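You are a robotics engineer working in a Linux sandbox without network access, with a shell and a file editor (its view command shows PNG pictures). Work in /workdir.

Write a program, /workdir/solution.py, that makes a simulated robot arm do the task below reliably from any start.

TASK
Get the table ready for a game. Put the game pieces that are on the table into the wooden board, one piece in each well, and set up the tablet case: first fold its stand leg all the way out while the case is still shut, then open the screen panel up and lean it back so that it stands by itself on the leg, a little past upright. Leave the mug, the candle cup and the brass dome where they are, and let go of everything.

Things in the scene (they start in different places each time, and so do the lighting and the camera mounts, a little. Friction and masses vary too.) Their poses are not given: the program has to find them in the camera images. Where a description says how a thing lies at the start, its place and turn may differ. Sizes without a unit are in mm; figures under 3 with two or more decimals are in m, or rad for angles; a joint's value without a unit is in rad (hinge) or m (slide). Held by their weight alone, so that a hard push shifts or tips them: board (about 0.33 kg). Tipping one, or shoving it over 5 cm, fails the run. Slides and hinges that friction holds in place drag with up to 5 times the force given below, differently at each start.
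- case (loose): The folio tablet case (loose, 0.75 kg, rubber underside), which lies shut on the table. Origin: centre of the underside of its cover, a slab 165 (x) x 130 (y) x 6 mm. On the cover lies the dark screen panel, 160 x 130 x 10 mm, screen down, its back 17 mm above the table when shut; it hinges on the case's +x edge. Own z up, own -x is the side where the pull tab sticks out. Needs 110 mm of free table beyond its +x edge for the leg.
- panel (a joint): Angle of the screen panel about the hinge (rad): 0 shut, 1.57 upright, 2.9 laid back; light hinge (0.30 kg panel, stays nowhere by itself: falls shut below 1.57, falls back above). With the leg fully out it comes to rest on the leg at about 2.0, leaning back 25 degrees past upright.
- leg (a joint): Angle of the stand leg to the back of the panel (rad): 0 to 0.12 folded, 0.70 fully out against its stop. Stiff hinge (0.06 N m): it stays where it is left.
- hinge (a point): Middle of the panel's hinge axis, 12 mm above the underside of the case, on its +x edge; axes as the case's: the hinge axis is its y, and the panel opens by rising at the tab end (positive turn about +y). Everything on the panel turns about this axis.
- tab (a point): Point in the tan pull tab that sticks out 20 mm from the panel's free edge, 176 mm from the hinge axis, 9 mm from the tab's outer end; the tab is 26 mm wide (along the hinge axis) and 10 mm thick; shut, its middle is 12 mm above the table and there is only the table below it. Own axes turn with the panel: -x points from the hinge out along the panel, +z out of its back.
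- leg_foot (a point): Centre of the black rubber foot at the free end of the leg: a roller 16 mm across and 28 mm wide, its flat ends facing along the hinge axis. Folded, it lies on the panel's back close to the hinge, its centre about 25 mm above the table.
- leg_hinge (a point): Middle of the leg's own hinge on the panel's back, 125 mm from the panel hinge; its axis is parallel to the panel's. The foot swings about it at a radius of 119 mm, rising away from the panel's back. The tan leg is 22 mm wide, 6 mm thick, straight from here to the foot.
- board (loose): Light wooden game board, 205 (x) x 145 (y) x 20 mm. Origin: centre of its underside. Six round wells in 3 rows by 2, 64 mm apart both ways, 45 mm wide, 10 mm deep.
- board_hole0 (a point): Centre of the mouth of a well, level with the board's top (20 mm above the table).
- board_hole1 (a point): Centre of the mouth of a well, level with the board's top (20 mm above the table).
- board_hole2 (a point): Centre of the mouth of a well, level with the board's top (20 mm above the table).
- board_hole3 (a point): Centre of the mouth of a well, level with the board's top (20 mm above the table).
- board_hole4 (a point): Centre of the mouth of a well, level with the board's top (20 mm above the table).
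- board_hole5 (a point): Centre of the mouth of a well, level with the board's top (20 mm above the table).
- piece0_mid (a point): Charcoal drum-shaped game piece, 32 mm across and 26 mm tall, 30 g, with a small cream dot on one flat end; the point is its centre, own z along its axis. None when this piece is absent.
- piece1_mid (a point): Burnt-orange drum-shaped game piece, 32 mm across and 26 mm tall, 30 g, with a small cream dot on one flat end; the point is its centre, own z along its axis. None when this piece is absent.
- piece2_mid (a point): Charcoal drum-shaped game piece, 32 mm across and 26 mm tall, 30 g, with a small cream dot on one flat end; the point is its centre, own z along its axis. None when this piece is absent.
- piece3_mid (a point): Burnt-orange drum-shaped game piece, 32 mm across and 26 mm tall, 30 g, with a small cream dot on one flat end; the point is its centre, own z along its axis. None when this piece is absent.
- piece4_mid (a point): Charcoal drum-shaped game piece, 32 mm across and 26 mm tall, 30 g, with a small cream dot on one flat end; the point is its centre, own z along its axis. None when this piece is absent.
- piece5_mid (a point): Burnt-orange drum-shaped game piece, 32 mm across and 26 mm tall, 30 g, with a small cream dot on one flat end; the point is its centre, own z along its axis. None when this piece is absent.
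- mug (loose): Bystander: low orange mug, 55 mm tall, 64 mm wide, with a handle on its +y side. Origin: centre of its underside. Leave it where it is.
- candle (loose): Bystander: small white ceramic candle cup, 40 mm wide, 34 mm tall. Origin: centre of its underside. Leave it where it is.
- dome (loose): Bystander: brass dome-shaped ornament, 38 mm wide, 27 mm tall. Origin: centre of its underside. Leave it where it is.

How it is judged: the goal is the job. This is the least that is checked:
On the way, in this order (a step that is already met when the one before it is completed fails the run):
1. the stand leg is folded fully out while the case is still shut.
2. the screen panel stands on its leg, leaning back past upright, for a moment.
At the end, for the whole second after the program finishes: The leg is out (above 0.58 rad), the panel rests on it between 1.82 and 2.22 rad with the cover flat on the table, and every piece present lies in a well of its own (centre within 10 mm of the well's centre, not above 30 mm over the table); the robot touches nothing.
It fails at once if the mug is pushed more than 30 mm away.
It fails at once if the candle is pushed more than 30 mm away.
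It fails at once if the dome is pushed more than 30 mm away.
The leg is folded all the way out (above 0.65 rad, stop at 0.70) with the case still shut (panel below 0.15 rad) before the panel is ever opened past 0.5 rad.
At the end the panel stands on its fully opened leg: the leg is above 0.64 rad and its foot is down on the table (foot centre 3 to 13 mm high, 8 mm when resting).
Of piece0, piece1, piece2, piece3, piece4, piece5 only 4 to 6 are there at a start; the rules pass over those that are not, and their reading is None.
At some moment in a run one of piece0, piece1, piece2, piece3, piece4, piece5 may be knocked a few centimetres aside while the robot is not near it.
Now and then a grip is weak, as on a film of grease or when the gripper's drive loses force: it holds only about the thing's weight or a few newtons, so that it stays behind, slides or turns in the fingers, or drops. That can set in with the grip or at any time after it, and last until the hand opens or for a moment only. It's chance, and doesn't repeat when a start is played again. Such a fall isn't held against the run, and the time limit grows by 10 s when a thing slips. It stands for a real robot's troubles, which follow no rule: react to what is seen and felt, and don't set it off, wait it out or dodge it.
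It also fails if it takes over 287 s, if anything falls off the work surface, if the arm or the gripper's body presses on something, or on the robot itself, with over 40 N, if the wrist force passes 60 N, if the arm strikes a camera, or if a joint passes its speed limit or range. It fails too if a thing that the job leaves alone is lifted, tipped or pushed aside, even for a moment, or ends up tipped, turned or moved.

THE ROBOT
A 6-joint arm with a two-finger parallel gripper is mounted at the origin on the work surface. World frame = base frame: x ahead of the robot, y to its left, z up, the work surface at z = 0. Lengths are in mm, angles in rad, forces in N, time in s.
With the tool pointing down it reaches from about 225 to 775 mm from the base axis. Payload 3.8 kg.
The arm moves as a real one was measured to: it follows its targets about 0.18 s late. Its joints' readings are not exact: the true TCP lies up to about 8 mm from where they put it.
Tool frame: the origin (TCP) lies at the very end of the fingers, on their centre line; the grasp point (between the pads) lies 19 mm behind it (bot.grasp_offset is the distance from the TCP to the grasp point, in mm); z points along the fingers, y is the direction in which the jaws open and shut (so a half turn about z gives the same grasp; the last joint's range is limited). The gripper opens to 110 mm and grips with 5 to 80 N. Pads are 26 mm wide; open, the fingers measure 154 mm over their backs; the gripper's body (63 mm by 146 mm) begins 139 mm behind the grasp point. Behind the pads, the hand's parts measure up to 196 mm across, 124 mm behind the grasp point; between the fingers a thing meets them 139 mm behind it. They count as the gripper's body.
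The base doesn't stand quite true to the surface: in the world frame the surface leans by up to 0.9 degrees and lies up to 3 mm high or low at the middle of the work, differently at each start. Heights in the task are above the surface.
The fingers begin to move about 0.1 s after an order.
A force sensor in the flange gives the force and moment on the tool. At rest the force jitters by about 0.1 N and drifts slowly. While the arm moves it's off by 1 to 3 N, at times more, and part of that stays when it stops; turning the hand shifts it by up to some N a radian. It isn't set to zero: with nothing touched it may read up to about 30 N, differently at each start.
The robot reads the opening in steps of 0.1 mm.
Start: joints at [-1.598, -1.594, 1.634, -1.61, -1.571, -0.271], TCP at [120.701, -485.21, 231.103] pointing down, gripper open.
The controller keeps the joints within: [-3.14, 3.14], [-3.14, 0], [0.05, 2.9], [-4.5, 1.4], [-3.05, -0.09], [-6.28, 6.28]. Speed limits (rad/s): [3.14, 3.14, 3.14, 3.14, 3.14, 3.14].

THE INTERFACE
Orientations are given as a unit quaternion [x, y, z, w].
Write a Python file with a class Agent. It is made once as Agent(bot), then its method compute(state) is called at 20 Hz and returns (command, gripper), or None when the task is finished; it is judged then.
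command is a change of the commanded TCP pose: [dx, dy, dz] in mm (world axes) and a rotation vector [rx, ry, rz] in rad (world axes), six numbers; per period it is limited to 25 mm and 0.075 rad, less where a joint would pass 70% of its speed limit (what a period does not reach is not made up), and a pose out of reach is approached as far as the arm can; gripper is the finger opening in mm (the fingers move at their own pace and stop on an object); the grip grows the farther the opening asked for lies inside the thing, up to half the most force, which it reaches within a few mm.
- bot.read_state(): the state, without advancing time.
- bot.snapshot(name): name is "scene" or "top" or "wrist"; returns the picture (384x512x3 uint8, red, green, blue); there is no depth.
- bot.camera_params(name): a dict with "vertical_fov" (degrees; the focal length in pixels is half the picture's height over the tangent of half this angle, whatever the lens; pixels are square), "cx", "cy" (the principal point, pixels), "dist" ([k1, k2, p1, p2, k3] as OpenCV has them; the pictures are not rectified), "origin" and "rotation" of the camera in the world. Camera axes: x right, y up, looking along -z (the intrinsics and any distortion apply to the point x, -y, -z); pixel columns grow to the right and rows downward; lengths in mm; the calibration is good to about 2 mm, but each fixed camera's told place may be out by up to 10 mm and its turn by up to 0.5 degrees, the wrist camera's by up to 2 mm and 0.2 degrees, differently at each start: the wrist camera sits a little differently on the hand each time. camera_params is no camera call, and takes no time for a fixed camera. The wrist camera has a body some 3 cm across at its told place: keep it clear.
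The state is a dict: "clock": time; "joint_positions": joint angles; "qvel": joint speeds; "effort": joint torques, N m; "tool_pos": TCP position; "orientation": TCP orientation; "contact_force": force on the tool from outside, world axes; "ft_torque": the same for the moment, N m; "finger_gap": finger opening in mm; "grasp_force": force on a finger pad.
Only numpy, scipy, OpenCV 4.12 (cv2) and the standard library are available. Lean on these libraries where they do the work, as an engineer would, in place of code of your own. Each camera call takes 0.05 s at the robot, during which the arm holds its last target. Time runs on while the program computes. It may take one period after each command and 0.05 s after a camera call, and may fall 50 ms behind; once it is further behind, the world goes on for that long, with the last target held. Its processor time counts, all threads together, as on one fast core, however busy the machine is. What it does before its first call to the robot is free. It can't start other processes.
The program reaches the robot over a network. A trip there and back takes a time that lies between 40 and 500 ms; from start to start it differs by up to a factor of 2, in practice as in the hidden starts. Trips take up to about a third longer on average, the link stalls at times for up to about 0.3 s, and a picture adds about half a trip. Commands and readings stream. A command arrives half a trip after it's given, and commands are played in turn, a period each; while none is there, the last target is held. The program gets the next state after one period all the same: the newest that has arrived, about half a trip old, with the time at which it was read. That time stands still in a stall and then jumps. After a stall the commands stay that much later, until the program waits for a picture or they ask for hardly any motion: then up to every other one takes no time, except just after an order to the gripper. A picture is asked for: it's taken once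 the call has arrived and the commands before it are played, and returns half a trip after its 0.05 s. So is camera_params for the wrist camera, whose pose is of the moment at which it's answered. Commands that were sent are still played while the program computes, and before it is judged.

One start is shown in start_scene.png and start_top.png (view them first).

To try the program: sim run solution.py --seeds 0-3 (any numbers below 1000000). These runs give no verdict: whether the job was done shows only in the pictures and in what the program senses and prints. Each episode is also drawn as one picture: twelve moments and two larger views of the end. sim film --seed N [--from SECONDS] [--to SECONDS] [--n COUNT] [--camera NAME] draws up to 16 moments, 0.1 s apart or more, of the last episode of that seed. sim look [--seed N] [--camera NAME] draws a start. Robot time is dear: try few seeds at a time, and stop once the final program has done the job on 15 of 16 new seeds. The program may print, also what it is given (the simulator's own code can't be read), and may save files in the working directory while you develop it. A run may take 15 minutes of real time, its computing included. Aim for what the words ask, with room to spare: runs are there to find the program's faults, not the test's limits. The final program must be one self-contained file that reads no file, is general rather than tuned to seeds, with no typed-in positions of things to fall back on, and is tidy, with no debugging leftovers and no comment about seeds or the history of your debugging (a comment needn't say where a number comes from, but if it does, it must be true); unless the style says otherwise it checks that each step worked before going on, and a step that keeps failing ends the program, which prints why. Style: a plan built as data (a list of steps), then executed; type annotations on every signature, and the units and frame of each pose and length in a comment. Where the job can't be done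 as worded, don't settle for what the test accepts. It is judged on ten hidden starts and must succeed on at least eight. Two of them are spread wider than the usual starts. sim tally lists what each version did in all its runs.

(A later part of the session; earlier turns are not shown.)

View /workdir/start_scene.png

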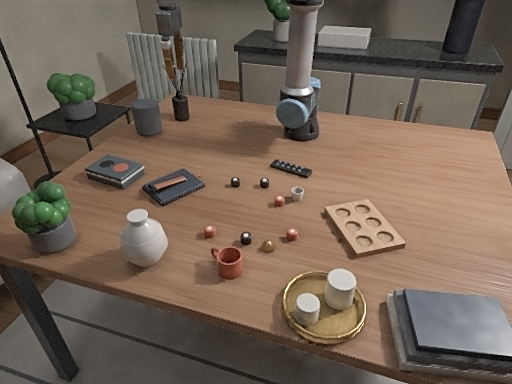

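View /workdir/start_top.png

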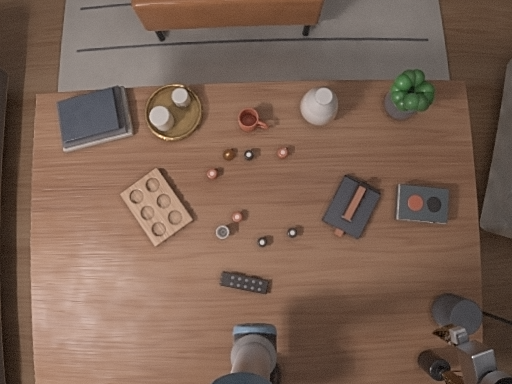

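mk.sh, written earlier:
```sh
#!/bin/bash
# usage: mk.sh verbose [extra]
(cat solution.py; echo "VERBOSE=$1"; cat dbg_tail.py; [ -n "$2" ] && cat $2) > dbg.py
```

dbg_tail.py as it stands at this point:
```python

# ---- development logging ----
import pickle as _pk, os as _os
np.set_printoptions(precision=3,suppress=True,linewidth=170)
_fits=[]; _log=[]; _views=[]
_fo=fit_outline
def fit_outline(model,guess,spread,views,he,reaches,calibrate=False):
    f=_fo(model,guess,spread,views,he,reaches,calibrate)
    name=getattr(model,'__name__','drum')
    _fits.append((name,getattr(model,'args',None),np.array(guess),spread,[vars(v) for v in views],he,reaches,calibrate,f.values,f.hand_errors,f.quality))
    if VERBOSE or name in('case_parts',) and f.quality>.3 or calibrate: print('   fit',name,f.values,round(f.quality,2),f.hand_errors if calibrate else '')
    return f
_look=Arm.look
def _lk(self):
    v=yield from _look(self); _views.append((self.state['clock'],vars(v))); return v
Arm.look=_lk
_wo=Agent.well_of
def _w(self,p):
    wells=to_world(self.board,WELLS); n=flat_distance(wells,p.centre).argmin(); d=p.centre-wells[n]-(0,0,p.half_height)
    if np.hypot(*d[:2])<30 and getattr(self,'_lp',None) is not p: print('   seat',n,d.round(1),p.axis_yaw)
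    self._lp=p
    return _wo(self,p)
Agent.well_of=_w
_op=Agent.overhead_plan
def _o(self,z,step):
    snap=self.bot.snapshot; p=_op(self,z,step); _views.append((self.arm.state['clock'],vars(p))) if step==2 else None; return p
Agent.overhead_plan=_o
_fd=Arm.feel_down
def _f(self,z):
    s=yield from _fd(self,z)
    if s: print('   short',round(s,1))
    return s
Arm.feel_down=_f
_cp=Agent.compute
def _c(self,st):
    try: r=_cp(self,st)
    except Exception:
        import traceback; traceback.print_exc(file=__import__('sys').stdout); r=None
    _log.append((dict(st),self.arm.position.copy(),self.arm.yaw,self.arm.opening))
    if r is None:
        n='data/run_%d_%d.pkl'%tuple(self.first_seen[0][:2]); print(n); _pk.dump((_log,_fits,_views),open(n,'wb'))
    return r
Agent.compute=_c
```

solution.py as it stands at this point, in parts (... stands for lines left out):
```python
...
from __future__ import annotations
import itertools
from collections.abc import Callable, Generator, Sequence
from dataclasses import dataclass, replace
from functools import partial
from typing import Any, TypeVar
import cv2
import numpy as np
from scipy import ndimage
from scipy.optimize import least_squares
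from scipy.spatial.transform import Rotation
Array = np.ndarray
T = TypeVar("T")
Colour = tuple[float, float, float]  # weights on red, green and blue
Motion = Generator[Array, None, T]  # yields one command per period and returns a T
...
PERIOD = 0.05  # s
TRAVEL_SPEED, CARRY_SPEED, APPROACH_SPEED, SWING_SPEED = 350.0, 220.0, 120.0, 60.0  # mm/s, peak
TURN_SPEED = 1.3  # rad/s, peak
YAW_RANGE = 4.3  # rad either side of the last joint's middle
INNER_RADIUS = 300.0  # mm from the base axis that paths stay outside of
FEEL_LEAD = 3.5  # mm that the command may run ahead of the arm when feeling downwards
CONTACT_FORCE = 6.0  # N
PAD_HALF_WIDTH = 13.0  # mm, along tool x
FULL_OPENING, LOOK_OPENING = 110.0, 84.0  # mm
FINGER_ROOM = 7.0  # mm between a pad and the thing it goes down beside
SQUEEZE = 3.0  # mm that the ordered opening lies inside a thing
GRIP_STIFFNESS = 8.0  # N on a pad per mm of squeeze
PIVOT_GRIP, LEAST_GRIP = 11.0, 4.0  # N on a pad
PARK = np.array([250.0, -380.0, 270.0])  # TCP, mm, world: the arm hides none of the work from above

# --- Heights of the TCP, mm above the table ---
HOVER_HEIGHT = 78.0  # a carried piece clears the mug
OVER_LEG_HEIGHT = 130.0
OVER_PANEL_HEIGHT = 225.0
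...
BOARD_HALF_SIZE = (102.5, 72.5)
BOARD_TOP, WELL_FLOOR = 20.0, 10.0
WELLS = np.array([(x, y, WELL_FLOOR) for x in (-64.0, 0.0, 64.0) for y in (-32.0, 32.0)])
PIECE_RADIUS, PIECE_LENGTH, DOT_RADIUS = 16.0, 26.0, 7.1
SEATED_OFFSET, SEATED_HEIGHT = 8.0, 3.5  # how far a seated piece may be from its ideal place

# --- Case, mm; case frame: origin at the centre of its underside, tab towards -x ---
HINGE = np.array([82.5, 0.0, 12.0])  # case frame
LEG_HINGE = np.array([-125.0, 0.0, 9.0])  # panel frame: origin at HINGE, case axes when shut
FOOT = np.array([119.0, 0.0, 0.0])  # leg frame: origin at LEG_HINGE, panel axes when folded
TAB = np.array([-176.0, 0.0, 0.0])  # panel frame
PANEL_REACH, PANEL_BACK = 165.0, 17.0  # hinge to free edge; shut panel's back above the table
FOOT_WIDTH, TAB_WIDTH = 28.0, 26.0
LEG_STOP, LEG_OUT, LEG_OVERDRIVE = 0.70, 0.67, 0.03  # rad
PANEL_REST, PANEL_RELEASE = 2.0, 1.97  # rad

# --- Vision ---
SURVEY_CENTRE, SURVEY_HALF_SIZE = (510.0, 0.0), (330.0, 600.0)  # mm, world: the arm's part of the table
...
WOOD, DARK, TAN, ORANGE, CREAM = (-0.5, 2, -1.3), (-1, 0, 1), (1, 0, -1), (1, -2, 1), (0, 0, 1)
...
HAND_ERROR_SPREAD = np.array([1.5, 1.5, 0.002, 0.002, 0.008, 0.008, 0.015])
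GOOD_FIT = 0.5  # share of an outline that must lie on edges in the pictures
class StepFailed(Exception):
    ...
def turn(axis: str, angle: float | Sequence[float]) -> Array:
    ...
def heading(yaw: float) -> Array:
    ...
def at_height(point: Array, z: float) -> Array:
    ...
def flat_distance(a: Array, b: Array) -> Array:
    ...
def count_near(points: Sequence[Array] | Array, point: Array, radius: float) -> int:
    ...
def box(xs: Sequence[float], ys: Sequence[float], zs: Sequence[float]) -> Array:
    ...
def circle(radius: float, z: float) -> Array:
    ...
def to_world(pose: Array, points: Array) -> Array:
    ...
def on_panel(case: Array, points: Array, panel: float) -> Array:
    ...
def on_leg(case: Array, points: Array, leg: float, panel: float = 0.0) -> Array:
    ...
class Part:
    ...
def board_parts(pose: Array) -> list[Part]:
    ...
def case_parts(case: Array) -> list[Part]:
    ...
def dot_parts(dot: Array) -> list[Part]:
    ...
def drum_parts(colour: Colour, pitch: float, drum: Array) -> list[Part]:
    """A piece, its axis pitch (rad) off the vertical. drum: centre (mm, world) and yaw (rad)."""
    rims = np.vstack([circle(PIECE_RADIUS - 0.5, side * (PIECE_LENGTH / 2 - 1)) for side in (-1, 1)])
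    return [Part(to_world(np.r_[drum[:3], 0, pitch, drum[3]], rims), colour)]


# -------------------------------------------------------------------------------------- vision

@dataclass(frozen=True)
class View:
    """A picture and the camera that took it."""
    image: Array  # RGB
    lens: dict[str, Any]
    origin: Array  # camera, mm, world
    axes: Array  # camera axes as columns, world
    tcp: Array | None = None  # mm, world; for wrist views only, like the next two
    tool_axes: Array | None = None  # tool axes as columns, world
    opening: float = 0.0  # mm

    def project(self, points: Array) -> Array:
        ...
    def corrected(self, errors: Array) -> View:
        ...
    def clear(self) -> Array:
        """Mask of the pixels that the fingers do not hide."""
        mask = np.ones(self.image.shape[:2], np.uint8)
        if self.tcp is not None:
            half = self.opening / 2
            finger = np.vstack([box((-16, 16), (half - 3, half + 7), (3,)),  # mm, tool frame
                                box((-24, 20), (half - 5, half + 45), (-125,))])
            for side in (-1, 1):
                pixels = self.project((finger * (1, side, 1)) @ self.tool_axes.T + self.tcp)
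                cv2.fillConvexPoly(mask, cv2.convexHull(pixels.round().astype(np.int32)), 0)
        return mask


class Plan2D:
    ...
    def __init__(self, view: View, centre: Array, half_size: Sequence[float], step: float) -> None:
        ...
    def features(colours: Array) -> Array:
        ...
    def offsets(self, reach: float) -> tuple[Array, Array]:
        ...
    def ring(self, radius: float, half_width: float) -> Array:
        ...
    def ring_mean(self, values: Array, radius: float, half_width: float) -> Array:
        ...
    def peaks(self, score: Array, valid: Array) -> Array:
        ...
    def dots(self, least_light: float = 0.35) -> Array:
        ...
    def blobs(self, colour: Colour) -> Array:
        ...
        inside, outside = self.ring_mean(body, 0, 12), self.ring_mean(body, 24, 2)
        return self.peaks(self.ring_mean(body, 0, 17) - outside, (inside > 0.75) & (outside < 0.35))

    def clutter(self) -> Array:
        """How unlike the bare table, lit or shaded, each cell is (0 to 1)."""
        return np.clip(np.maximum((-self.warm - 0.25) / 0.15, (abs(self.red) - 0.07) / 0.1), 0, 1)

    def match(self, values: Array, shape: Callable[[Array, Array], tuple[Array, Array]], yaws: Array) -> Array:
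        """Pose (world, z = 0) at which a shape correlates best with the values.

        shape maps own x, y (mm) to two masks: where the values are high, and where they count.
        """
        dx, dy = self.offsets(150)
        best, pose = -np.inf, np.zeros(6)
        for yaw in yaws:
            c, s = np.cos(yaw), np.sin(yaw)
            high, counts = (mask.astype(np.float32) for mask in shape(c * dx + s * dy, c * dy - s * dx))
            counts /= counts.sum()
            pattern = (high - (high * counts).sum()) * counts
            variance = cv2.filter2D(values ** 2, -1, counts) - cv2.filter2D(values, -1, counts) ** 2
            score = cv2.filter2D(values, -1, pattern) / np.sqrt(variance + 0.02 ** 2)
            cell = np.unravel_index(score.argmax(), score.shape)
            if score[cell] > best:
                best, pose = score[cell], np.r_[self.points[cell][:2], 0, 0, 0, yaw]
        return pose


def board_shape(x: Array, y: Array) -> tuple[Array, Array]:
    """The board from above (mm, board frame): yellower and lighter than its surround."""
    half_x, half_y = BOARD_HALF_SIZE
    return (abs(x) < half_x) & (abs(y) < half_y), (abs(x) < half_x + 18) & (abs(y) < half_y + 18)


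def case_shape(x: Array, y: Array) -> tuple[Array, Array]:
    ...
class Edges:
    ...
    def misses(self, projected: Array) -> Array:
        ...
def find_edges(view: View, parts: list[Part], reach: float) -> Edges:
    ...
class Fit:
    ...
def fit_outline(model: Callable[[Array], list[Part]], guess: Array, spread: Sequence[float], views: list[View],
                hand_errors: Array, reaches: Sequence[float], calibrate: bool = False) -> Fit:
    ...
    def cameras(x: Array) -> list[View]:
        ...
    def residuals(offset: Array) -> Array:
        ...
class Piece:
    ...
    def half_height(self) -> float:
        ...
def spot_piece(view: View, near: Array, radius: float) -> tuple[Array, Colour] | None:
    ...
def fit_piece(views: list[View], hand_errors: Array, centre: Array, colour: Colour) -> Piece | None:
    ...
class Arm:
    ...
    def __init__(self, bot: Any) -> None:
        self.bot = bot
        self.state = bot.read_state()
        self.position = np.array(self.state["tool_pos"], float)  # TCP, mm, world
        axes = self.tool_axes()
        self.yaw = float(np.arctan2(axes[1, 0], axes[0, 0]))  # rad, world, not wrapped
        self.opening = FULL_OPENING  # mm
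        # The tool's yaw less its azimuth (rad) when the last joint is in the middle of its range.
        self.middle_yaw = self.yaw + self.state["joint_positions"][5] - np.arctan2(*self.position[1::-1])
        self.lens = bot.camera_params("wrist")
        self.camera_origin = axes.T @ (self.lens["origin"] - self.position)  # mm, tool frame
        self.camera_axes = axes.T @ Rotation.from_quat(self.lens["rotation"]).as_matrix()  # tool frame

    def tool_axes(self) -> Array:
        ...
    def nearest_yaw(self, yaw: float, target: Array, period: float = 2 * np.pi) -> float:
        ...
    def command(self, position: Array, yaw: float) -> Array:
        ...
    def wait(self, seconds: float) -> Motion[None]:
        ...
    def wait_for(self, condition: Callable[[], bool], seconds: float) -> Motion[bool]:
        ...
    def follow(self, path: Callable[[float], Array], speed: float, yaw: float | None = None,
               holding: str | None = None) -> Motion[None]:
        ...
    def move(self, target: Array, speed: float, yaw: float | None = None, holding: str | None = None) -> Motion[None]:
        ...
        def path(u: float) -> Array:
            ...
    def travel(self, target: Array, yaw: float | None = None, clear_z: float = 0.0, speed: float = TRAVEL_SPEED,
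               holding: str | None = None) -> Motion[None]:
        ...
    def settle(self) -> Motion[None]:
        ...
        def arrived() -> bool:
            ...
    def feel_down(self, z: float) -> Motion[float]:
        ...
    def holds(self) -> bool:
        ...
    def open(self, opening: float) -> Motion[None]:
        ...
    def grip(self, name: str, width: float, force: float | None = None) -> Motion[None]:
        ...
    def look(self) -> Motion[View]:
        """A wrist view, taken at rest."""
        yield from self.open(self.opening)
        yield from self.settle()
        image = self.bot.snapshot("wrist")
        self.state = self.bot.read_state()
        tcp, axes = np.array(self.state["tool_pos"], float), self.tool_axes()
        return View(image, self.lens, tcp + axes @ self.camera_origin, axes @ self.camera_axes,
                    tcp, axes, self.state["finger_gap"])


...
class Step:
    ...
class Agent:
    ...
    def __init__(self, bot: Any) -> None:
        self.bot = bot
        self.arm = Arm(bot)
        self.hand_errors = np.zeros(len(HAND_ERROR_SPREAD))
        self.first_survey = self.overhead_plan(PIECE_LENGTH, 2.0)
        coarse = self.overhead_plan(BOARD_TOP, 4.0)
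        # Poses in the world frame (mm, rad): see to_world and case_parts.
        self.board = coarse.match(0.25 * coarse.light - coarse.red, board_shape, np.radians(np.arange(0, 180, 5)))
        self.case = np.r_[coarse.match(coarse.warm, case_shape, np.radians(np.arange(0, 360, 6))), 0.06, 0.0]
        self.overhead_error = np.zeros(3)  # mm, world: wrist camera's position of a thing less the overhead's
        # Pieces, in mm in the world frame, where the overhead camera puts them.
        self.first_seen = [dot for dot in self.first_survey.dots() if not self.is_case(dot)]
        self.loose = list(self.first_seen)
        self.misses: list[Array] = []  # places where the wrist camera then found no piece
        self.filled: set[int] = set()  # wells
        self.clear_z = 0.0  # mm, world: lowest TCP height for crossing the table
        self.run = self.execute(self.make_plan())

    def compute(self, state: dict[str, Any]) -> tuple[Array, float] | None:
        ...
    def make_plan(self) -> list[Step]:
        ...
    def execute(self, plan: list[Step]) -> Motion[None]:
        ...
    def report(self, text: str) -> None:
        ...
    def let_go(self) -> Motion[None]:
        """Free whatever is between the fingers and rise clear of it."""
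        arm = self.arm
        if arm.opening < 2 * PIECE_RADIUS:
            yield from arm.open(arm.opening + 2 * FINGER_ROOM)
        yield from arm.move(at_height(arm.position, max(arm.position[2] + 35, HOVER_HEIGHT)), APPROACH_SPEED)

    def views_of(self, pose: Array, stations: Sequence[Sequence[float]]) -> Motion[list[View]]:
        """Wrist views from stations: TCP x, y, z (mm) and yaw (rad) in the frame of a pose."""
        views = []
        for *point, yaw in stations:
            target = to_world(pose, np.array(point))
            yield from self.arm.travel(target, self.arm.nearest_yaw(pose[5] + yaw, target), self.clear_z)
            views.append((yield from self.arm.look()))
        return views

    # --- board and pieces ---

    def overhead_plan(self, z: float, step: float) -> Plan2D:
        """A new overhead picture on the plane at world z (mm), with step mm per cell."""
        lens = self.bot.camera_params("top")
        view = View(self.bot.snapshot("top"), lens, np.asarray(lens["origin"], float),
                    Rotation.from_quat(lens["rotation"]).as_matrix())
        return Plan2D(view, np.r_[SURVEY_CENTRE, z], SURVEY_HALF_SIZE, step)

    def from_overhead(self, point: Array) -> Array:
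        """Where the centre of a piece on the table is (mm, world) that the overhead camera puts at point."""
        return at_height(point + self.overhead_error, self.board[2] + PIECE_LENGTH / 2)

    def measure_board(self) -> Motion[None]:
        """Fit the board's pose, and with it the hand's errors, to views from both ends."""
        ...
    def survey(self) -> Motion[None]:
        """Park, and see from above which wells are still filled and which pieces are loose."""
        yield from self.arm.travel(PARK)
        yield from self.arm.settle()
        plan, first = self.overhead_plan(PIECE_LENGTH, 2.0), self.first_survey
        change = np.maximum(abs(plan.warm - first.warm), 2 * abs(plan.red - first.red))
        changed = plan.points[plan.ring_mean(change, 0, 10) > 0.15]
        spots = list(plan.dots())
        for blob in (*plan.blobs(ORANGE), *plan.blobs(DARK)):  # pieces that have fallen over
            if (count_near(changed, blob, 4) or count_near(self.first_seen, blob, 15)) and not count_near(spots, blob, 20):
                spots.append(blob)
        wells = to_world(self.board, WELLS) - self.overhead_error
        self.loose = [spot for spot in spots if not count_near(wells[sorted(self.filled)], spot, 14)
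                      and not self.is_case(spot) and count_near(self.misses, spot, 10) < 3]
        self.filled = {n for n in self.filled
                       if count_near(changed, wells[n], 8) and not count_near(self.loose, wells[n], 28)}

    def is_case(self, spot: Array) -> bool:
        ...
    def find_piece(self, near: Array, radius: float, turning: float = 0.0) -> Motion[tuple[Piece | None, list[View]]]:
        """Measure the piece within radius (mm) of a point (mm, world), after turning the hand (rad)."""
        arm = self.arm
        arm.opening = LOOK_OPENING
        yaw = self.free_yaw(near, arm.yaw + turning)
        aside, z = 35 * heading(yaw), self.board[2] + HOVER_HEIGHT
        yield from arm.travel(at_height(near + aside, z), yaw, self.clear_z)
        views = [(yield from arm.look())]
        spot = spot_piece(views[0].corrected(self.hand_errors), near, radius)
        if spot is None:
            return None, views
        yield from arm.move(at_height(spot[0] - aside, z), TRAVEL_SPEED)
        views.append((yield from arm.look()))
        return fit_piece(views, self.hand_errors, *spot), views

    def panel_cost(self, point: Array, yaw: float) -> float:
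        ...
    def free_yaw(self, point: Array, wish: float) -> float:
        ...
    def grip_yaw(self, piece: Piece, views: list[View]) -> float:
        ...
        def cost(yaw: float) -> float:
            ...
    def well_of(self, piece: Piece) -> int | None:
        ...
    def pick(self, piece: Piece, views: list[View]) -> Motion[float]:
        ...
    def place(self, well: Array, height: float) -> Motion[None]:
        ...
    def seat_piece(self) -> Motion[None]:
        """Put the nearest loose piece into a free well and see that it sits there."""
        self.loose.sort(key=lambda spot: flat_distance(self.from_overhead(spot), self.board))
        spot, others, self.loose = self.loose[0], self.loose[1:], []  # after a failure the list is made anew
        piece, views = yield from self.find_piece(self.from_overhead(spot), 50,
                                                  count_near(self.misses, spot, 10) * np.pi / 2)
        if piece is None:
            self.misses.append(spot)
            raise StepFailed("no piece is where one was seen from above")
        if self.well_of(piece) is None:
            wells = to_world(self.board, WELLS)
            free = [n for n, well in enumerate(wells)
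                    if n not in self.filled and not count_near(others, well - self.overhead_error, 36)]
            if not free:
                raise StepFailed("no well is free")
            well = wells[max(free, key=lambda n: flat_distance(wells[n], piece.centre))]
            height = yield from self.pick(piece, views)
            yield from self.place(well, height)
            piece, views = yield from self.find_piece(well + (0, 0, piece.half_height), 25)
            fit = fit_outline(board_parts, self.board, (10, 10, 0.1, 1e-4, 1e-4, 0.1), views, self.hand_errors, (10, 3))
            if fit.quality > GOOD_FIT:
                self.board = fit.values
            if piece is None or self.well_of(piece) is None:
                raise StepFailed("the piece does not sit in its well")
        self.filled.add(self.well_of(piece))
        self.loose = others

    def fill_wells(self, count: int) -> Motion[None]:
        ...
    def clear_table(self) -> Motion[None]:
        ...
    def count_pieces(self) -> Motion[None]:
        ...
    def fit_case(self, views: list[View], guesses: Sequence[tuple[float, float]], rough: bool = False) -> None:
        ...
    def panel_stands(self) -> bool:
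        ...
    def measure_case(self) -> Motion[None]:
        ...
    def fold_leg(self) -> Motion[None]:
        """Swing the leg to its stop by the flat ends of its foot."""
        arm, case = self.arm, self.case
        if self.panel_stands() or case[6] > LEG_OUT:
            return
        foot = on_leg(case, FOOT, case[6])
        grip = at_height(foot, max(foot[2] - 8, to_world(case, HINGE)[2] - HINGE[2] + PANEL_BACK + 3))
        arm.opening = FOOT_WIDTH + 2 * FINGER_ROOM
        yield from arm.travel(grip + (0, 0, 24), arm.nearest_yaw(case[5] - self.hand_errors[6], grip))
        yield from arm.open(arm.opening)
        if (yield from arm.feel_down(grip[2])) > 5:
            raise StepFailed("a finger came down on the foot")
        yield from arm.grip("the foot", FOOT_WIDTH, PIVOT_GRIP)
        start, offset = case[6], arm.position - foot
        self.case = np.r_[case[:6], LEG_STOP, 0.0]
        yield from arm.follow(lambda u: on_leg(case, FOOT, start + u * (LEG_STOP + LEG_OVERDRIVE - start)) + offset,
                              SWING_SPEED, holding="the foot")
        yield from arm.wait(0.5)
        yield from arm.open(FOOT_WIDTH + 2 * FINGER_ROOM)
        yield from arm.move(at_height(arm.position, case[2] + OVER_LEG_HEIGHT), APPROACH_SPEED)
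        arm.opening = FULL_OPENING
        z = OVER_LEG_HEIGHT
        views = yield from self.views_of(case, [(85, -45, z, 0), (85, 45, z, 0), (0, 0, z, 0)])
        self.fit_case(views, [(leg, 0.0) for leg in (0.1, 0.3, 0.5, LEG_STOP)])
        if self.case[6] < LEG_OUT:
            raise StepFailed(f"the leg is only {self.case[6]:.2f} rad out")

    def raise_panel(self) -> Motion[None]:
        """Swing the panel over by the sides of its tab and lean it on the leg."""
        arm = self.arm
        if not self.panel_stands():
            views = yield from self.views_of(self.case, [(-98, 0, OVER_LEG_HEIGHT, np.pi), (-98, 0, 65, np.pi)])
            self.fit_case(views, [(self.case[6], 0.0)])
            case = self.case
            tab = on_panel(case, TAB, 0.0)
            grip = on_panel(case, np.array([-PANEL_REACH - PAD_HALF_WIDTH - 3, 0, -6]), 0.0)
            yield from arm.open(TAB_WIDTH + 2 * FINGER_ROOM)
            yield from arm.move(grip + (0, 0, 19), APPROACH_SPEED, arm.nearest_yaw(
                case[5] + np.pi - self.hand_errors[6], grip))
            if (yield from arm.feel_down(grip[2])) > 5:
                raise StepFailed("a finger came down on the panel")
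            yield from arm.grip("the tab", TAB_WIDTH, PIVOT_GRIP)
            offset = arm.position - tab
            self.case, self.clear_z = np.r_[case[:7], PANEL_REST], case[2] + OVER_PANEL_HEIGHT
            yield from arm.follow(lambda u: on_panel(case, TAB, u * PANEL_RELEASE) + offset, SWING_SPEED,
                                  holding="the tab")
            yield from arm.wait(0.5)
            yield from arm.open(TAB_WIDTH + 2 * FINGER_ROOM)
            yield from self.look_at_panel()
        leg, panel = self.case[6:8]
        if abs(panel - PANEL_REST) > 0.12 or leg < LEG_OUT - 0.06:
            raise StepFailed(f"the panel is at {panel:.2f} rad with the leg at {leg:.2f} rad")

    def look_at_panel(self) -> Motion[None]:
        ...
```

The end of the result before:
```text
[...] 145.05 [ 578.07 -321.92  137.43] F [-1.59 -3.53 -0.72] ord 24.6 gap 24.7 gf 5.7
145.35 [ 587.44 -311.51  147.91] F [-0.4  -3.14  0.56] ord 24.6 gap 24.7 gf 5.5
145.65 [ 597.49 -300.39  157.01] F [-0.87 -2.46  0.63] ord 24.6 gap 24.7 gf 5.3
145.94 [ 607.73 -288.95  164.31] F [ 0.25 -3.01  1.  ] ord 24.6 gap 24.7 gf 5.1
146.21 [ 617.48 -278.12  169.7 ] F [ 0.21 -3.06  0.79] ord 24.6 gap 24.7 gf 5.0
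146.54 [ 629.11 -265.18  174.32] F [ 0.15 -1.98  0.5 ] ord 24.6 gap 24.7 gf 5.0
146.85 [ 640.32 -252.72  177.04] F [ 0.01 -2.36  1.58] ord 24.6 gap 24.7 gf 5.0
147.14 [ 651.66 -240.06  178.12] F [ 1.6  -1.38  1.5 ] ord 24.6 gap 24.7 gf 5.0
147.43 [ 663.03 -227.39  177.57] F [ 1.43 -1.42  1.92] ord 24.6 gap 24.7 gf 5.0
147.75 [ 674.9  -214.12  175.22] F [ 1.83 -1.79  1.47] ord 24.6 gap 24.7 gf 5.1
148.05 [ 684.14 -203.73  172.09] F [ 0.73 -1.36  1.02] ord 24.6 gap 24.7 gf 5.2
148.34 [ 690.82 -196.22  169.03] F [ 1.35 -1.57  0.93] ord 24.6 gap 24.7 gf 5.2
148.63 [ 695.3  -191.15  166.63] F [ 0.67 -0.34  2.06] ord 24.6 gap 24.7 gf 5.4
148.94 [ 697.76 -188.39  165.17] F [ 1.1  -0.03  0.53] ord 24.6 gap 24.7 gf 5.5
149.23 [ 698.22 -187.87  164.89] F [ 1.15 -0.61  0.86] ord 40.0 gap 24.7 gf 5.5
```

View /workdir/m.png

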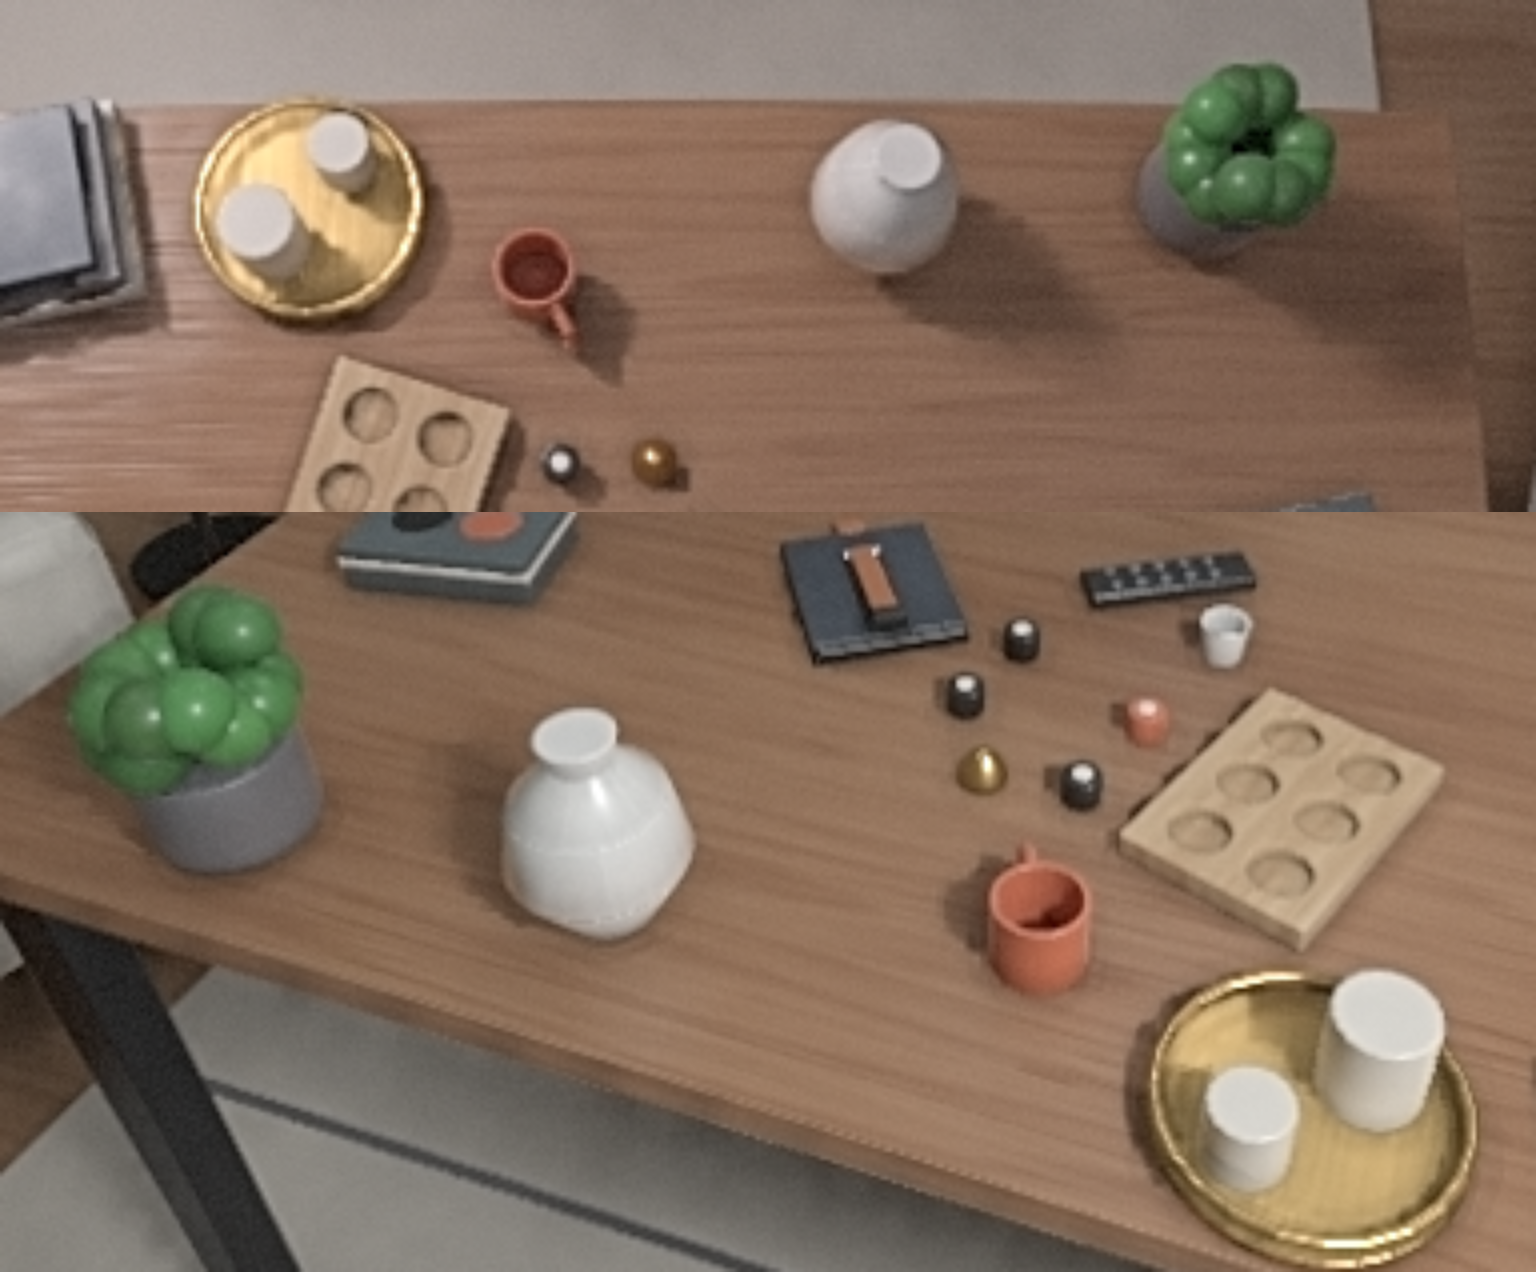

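```bash
cd /workdir; cat > ed.py <<'E'
s=open('solution.py').read()
def rep(a,b):
    global s
    assert s.count(a)==1,(s.count(a),a); s=s.replace(a,b)
def between(a,b,new):
    global s
    i=s.index(a); j=s.index(b,i); s=s[:i]+new+s[j:]
def save(): open('solution.py','w').write(s)
E
python3 - <<'E'
from ed import *
rep("GRIP_STIFFNESS = 8.0  # N on a pad per mm of squeeze","GRIP_STIFFNESS = 12.0  # N on a pad per mm of further squeeze")
rep("11.0, 4.0  # N on a pad","9.0, 3.0  # N on a pad")
rep('''    tcp: Array | None = None  # mm, world; for wrist views only, like the next two
    tool_axes: Array | None = None  # tool axes as columns, world
    opening: float = 0.0  # mm
''','''    tcp: Array  # mm, world
    tool_axes: Array  # tool axes as columns, world
    robot: list[Array]  # corners (mm, world) of the robot's parts that may be in the picture
''')
between('''        """Mask of the pixels that the fingers''','''        return mask''','''        """Mask of the pixels that the robot does not hide."""
        mask = np.ones(self.image.shape[:2], np.uint8)
        for corners in self.robot:
            cv2.fillConvexPoly(mask, cv2.convexHull(self.project(corners).round().astype(np.int32)), 0)
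''')
rep('''        return View(image, self.lens, tcp + axes @ self.camera_origin, axes @ self.camera_axes,
                    tcp, axes, self.state["finger_gap"])
''','''        half = self.state["finger_gap"] / 2
        finger = np.vstack([box((-16, 16), (half - 3, half + 7), (3,)),  # mm, tool frame
                            box((-24, 20), (half - 5, half + 45), (-125,))])
        fingers = [(finger * (1, side, 1)) @ axes.T + tcp for side in (-1, 1)]
        return View(image, self.lens, tcp + axes @ self.camera_origin, axes @ self.camera_axes, tcp, axes, fingers)

    def look_from_above(self) -> View:
        """An overhead view."""
        lens = self.bot.camera_params("top")
        hand = self.position + box((-100, 100), (-100, 100), (0, 400))  # mm, world
        base = box((-190, 190), (-190, 190), (100, 600))  # mm, world
        return View(self.bot.snapshot("top"), lens, np.asarray(lens["origin"], float),
                    Rotation.from_quat(lens["rotation"]).as_matrix(), self.position, self.tool_axes(), [hand, base])
''')
between('''    def overhead_plan(''','''    def from_overhead(''','')
rep('''        self.bot = bot
        self.arm = Arm(bot)
''','''        self.arm = Arm(bot)
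''')
rep('''        self.first_survey = self.overhead_plan(PIECE_LENGTH, 2.0)
        coarse = self.overhead_plan(BOARD_TOP, 4.0)
''','''        view = self.arm.look_from_above()
        self.first_survey, coarse = survey_plan(view, PIECE_LENGTH, 2.0), survey_plan(view, BOARD_TOP, 4.0)
''')
rep("self.overhead_plan(PIECE_LENGTH, 2.0), self.first_survey","survey_plan(self.arm.look_from_above(), PIECE_LENGTH, 2.0), self.first_survey")
rep('''def board_shape(''','''def survey_plan(view: View, z: float, step: float) -> Plan2D:
    """The arm's part of the table on the plane at world z (mm), with step mm per cell."""
    return Plan2D(view, np.r_[SURVEY_CENTRE, z], SURVEY_HALF_SIZE, step)


def board_shape(''')
rep('''    def match(self''','''    def bulky(self) -> Array:
        """Points (mm, world) on things far wider than a piece."""
        return self.points[cv2.morphologyEx(self.clutter(), cv2.MORPH_OPEN, self.ring(0, 36)) > 0.5]

    def match(self''')
rep('''        # Pieces, in mm in the world frame, where the overhead camera puts them.
''','''        # Points in mm in the world frame, where the overhead camera puts them.
        self.ornaments = np.array([point for point in coarse.bulky()  # may be taller than the hand hovers
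                                   if min(flat_distance(point, self.board), flat_distance(point, self.case)) > 130])
''')
rep('''and not self.is_case(spot) and count_near(self.misses, spot, 10) < 3]''','''and not self.is_case(spot) and not count_near(self.ornaments, spot, 5)
                      and count_near(self.misses, spot, 10) < 3]''')
rep('''    def views_of(self''','''    def off_ornaments(self, point: Array) -> Array:
        """A TCP position (mm, world), raised if the open fingers could brush an ornament there."""
        if count_near(self.ornaments, point - self.overhead_error, 75):
            return at_height(point, max(point[2], self.board[2] + OVER_LEG_HEIGHT))
        return point

    def views_of(self''')
rep("target = to_world(pose, np.array(point))","target = self.off_ornaments(to_world(pose, np.array(point)))")
rep("arm.travel(at_height(near + aside, z), yaw, self.clear_z)","arm.travel(self.off_ornaments(at_height(near + aside, z)), yaw, self.clear_z)")
rep("arm.move(at_height(spot[0] - aside, z), TRAVEL_SPEED)","arm.travel(self.off_ornaments(at_height(spot[0] - aside, z)))")
rep("self.from_overhead(spot), 50,","self.from_overhead(spot), 75,")
rep("max(foot[2] - 8, to_world(case, HINGE)[2] - HINGE[2] + PANEL_BACK + 3))","max(foot[2] - 7, on_panel(case, np.array([0, 0, 9.5]), 0.0)[2]))")
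rep("PANEL_REACH, PANEL_BACK = 165.0, 17.0  # hinge to free edge; shut panel's back above the table","PANEL_REACH = 165.0  # from the hinge to the free edge")
rep("- 3, 0, -6]), 0.0)","- 3, 0, -5]), 0.0)")
rep("grip + (0, 0, 24), arm","grip + (0, 0, 21), arm")
rep("grip + (0, 0, 19), APPROACH","grip + (0, 0, 17), APPROACH")
save()
d=open('dbg_tail.py').read()
i=d.index("_op=Agent.overhead_plan"); j=d.index("_fd=Arm")
d=d[:i]+'''_la=Arm.look_from_above
def _o(self):
    v=_la(self); _views.append((self.state['clock'],vars(v))); return v
Arm.look_from_above=_o
'''+d[j:]
open('dbg_tail.py','w').write(d)
E
cat > drop.py <<'E'
# inject: open the fingers in mid-move without the program knowing
_todo=[('the piece',.55),None,None,('the piece',.9),None,None,('the piece',.3)]
_once={'the foot':[.45],'the tab':[.5,.86]}
_fw=Arm.follow; _ov=[None]
def _follow(self,path,speed,yaw=None,holding=None):
    at=None
    if holding=='the piece' and flat_distance(path(0.),path(1.))>60 and _todo:
        t=_todo.pop(0); at=t and t[1]
    elif _once.get(holding): at=_once[holding].pop(0)
    def p(u):
        if at and armed[0] and u>at and _ov[0] is None and not armed[1]:
            _ov[0]=0; armed[1]=1; print('   INJECT drop',holding,self.position.round())
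        return path(u)
    armed=[0,0]; g=_fw(self,p,speed,yaw,holding)
    for c in g:
        armed[0]=1; yield c
Arm.follow=_follow
_c2=Agent.compute
def _c3(self,st):
    r=_c2(self,st)
    if r is not None and _ov[0] is not None:
        _ov[0]+=1
        if _ov[0]<5: return r[0],r[1]+8
        _ov[0]=None
    return r
Agent.compute=_c3
E
./mk.sh 0 drop.py; time sim run dbg.py --seeds 12,2
```

```text
seed 12: ran (206.18 s, 4.05 s of it while the program computed)
  peaks (forces smoothed over 0.04 s; joint_speed as a share of its limit): {'wrist_N': 4.3, 'joint_speed': 0.42}
  printed:
       fit board_parts [589.236 261.285  -1.894   0.012   0.01    3.017] 0.96 [-0.033 -3.053 -0.     0.003  0.001 -0.003 -0.016]
    [ 15.5 s] measure the board: done
       INJECT drop the piece [555. 211.  76.]
    [ 25.0 s] place piece 1: the piece slipped out of the fingers
       seat 4 [ 0.2  0.1 -0. ] None
    [ 50.7 s] place piece 1: done
       seat 2 [-0.1  0.   0.2] None
    [ 68.4 s] place piece 2: done
       INJECT drop the piece [649. 232.  76.]
    [ 80.8 s] place piece 3: the piece slipped out of the fingers
       seat 1 [-2.6 -2.3  2.3] 1.6944437534677474
    [ 92.2 s] place piece 3: done
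       seat 0 [ 0.2  0.1 -0.1] None
    [111.1 s] place piece 4: done
    [115.5 s] place piece 5: done
    [116.1 s] check the pieces: done
       fit case_parts [ 544.378 -377.544    1.549    0.015   -0.006    4.127    0.092   -0.   ] 0.95 
    [124.7 s] measure the case: done
       INJECT drop the foot [ 506. -434.   59.]
       fit case_parts [ 544.056 -377.965    1.549    0.015   -0.006    4.127    0.613   -0.   ] 0.88 
       fit case_parts [ 544.056 -377.966    1.549    0.015   -0.006    4.127    0.614   -0.   ] 0.88 
       fit case_parts [ 544.055 -377.965    1.549    0.015   -0.006    4.127    0.613   -0.   ] 0.88 
       fit case_parts [ 544.055 -377.965    1.549    0.015   -0.006    4.127    0.614   -0.   ] 0.88 
    [137.1 s] fold the leg out: the leg is only 0.61 rad out
       fit case_parts [ 544.017 -378.023    1.757    0.015   -0.006    4.127    0.612   -0.   ] 0.9 
       fit case_parts [ 544.017 -378.023    1.757    0.015   -0.006    4.127    0.612   -0.   ] 0.9 
       fit case_parts [ 544.017 -378.023    1.758    0.015   -0.006    4.127    0.612   -0.   ] 0.9 
       fit case_parts [ 544.017 -378.024    1.755    0.015   -0.006    4.127    0.613   -0.   ] 0.9 
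    [141.7 s] measure the case: done
       fit case_parts [ 543.814 -377.759    1.757    0.015   -0.006    4.124    0.69    -0.   ] 0.89 
       fit case_parts [ 543.818 -377.761    1.757    0.015   -0.006    4.124    0.69    -0.   ] 0.89 
       fit case_parts [ 543.817 -377.761    1.757    0.015   -0.006    4.124    0.69    -0.   ] 0.89 
       fit case_parts [ 543.819 -377.761    1.757    0.015   -0.006    4.124    0.69    -0.   ] 0.89 
    [152.7 s] fold the leg out: done
       fit case_parts [ 543.718 -378.351    1.757    0.015   -0.006    4.124    0.728   -0.   ] 0.93 
       INJECT drop the tab [ 554. -359.  154.]
    [167.9 s] stand the panel up: the tab slipped out of the fingers
       fit case_parts [ 547.514 -370.099    1.757    0.015   -0.006    4.124    0.7      1.996] 0.33 
       fit case_parts [ 544.163 -377.244    1.757    0.015   -0.006    4.123    0.684   -0.   ] 0.9 
       fit case_parts [ 543.748 -377.749    1.674    0.015   -0.006    4.125    0.694   -0.   ] 0.91 
       fit case_parts [ 543.748 -377.749    1.674    0.015   -0.006    4.125    0.694   -0.   ] 0.91 
       fit case_parts [ 543.749 -377.749    1.675    0.015   -0.006    4.125    0.694   -0.   ] 0.91 
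       fit case_parts [ 543.749 -377.749    1.674    0.015   -0.006    4.125    0.694   -0.   ] 0.91 
    [179.4 s] measure the case: done
    [179.4 s] fold the leg out: done
       fit case_parts [ 543.671 -378.297    1.673    0.015   -0.006    4.126    0.727   -0.   ] 0.92 
       INJECT drop the tab [ 488. -458.  184.]
       fit case_parts [ 545.155 -376.371    1.673    0.015   -0.006    4.124    0.69     2.014] 0.89 
       fit case_parts [ 540.312 -382.974    1.673    0.015   -0.006    4.12     0.7      0.   ] 0.34 
    [201.6 s] stand the panel up: done
    [203.8 s] check the pieces again: done
    [203.8 s] count the pieces: only 4 of 5 pieces are seen in wells
    [204.8 s] stopping: 'count the pieces' failed 1 time(s), last because only 4 of 5 pieces are seen in wells
    data/run_428_-148.pkl
seed 2: ran (204.87 s, 3.96 s of it while the program computed)
  peaks (forces smoothed over 0.04 s; joint_speed as a share of its limit): {'wrist_N': 4.7, 'joint_speed': 0.46}
  printed:
       fit board_parts [ 475.818 -137.315   -4.878   -0.011    0.003    3.197] 1.0 [-1.496 -2.24  -0.     0.002  0.004 -0.003 -0.018]
    [ 14.4 s] measure the board: done
       INJECT drop the piece [496. -83.  73.]
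    [ 24.0 s] place piece 1: the piece slipped out of the fingers
       seat 5 [ 0.  -0.   0.3] None
    [ 47.0 s] place piece 1: done
       seat 4 [0.2 0.3 0.2] None
    [ 64.0 s] place piece 2: done
       INJECT drop the piece [ 484. -131.   73.]
    [ 74.8 s] place piece 3: the piece slipped out of the fingers
    [ 83.0 s] place piece 3: no piece is where one was seen from above
    [ 91.3 s] place piece 3: no piece is where one was seen from above
    [101.3 s] place piece 3: no piece is where one was seen from above
    [104.9 s] place piece 3: done
    [105.5 s] place piece 4: done
    [105.9 s] check the pieces: done
       fit case_parts [496.064 341.109  -1.302  -0.      0.011   4.436   0.027  -0.   ] 0.93 
    [116.4 s] measure the case: done
       INJECT drop the foot [477. 273.  54.]
    [123.0 s] fold the leg out: the foot slipped out of the fingers
       fit case_parts [496.058 340.862  -0.814  -0.      0.011   4.435   0.306  -0.   ] 0.9 
       fit case_parts [496.058 340.862  -0.815  -0.      0.011   4.435   0.306  -0.   ] 0.9 
       fit case_parts [496.057 340.863  -0.817  -0.      0.011   4.435   0.306  -0.   ] 0.9 
       fit case_parts [496.057 340.862  -0.817  -0.      0.011   4.435   0.306  -0.   ] 0.9 
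    [127.6 s] measure the case: done
       fit case_parts [495.836 340.887  -0.814  -0.      0.011   4.431   0.708  -0.   ] 0.91 
       fit case_parts [495.836 340.887  -0.814  -0.      0.011   4.431   0.708  -0.   ] 0.91 
       fit case_parts [495.836 340.889  -0.814  -0.      0.011   4.431   0.707  -0.   ] 0.91 
       fit case_parts [495.835 340.888  -0.814  -0.      0.011   4.431   0.707  -0.   ] 0.91 
    [139.5 s] fold the leg out: done
       fit case_parts [495.982 340.924  -0.815  -0.      0.011   4.432   0.731  -0.   ] 0.91 
       INJECT drop the tab [501. 359. 152.]
    [154.9 s] stand the panel up: the tab slipped out of the fingers
       fit case_parts [498.712 348.682  -0.814  -0.      0.011   4.43    0.7     2.   ] 0.37 
       fit case_parts [495.781 341.9    -0.815  -0.      0.011   4.432   0.69   -0.   ] 0.78 
       fit case_parts [495.823 340.911  -0.828  -0.      0.011   4.431   0.71   -0.   ] 0.92 
       fit case_parts [495.823 340.911  -0.828  -0.      0.011   4.431   0.71   -0.   ] 0.92 
       fit case_parts [495.823 340.91   -0.826  -0.      0.011   4.431   0.71   -0.   ] 0.92 
       fit case_parts [495.823 340.911  -0.828  -0.      0.011   4.431   0.71   -0.   ] 0.92 
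    [171.9 s] measure the case: done
    [171.9 s] fold the leg out: done
       fit case_parts [495.995 340.911  -0.829  -0.      0.011   4.432   0.73   -0.   ] 0.91 
       INJECT drop the tab [468. 245. 180.]
    [189.2 s] stand the panel up: the tab slipped out of the fingers
       fit case_parts [496.19  342.409  -0.829  -0.      0.011   4.432   0.698   2.006] 0.87 
       fit case_parts [493.687 334.566  -0.829  -0.      0.011   4.426   0.7     0.   ] 0.34 
    [199.1 s] measure the case: done
    [199.1 s] fold the leg out: done
    [199.1 s] stand the panel up: done
    [202.5 s] check the pieces again: done
    [202.5 s] count the pieces: only 2 of 4 pieces are seen in wells
    [203.4 s] stopping: 'count the pieces' failed 1 time(s), last because only 2 of 4 pieces are seen in wells
    data/run_456_10.pkl
seed 2 drawn, picture: /workdir/pics/film_8_2.png
seed 12 drawn, picture: /workdir/pics/film_8_12.png
2 run

real	3m5.491s
user	0m0.040s
sys	0m0.004s
```

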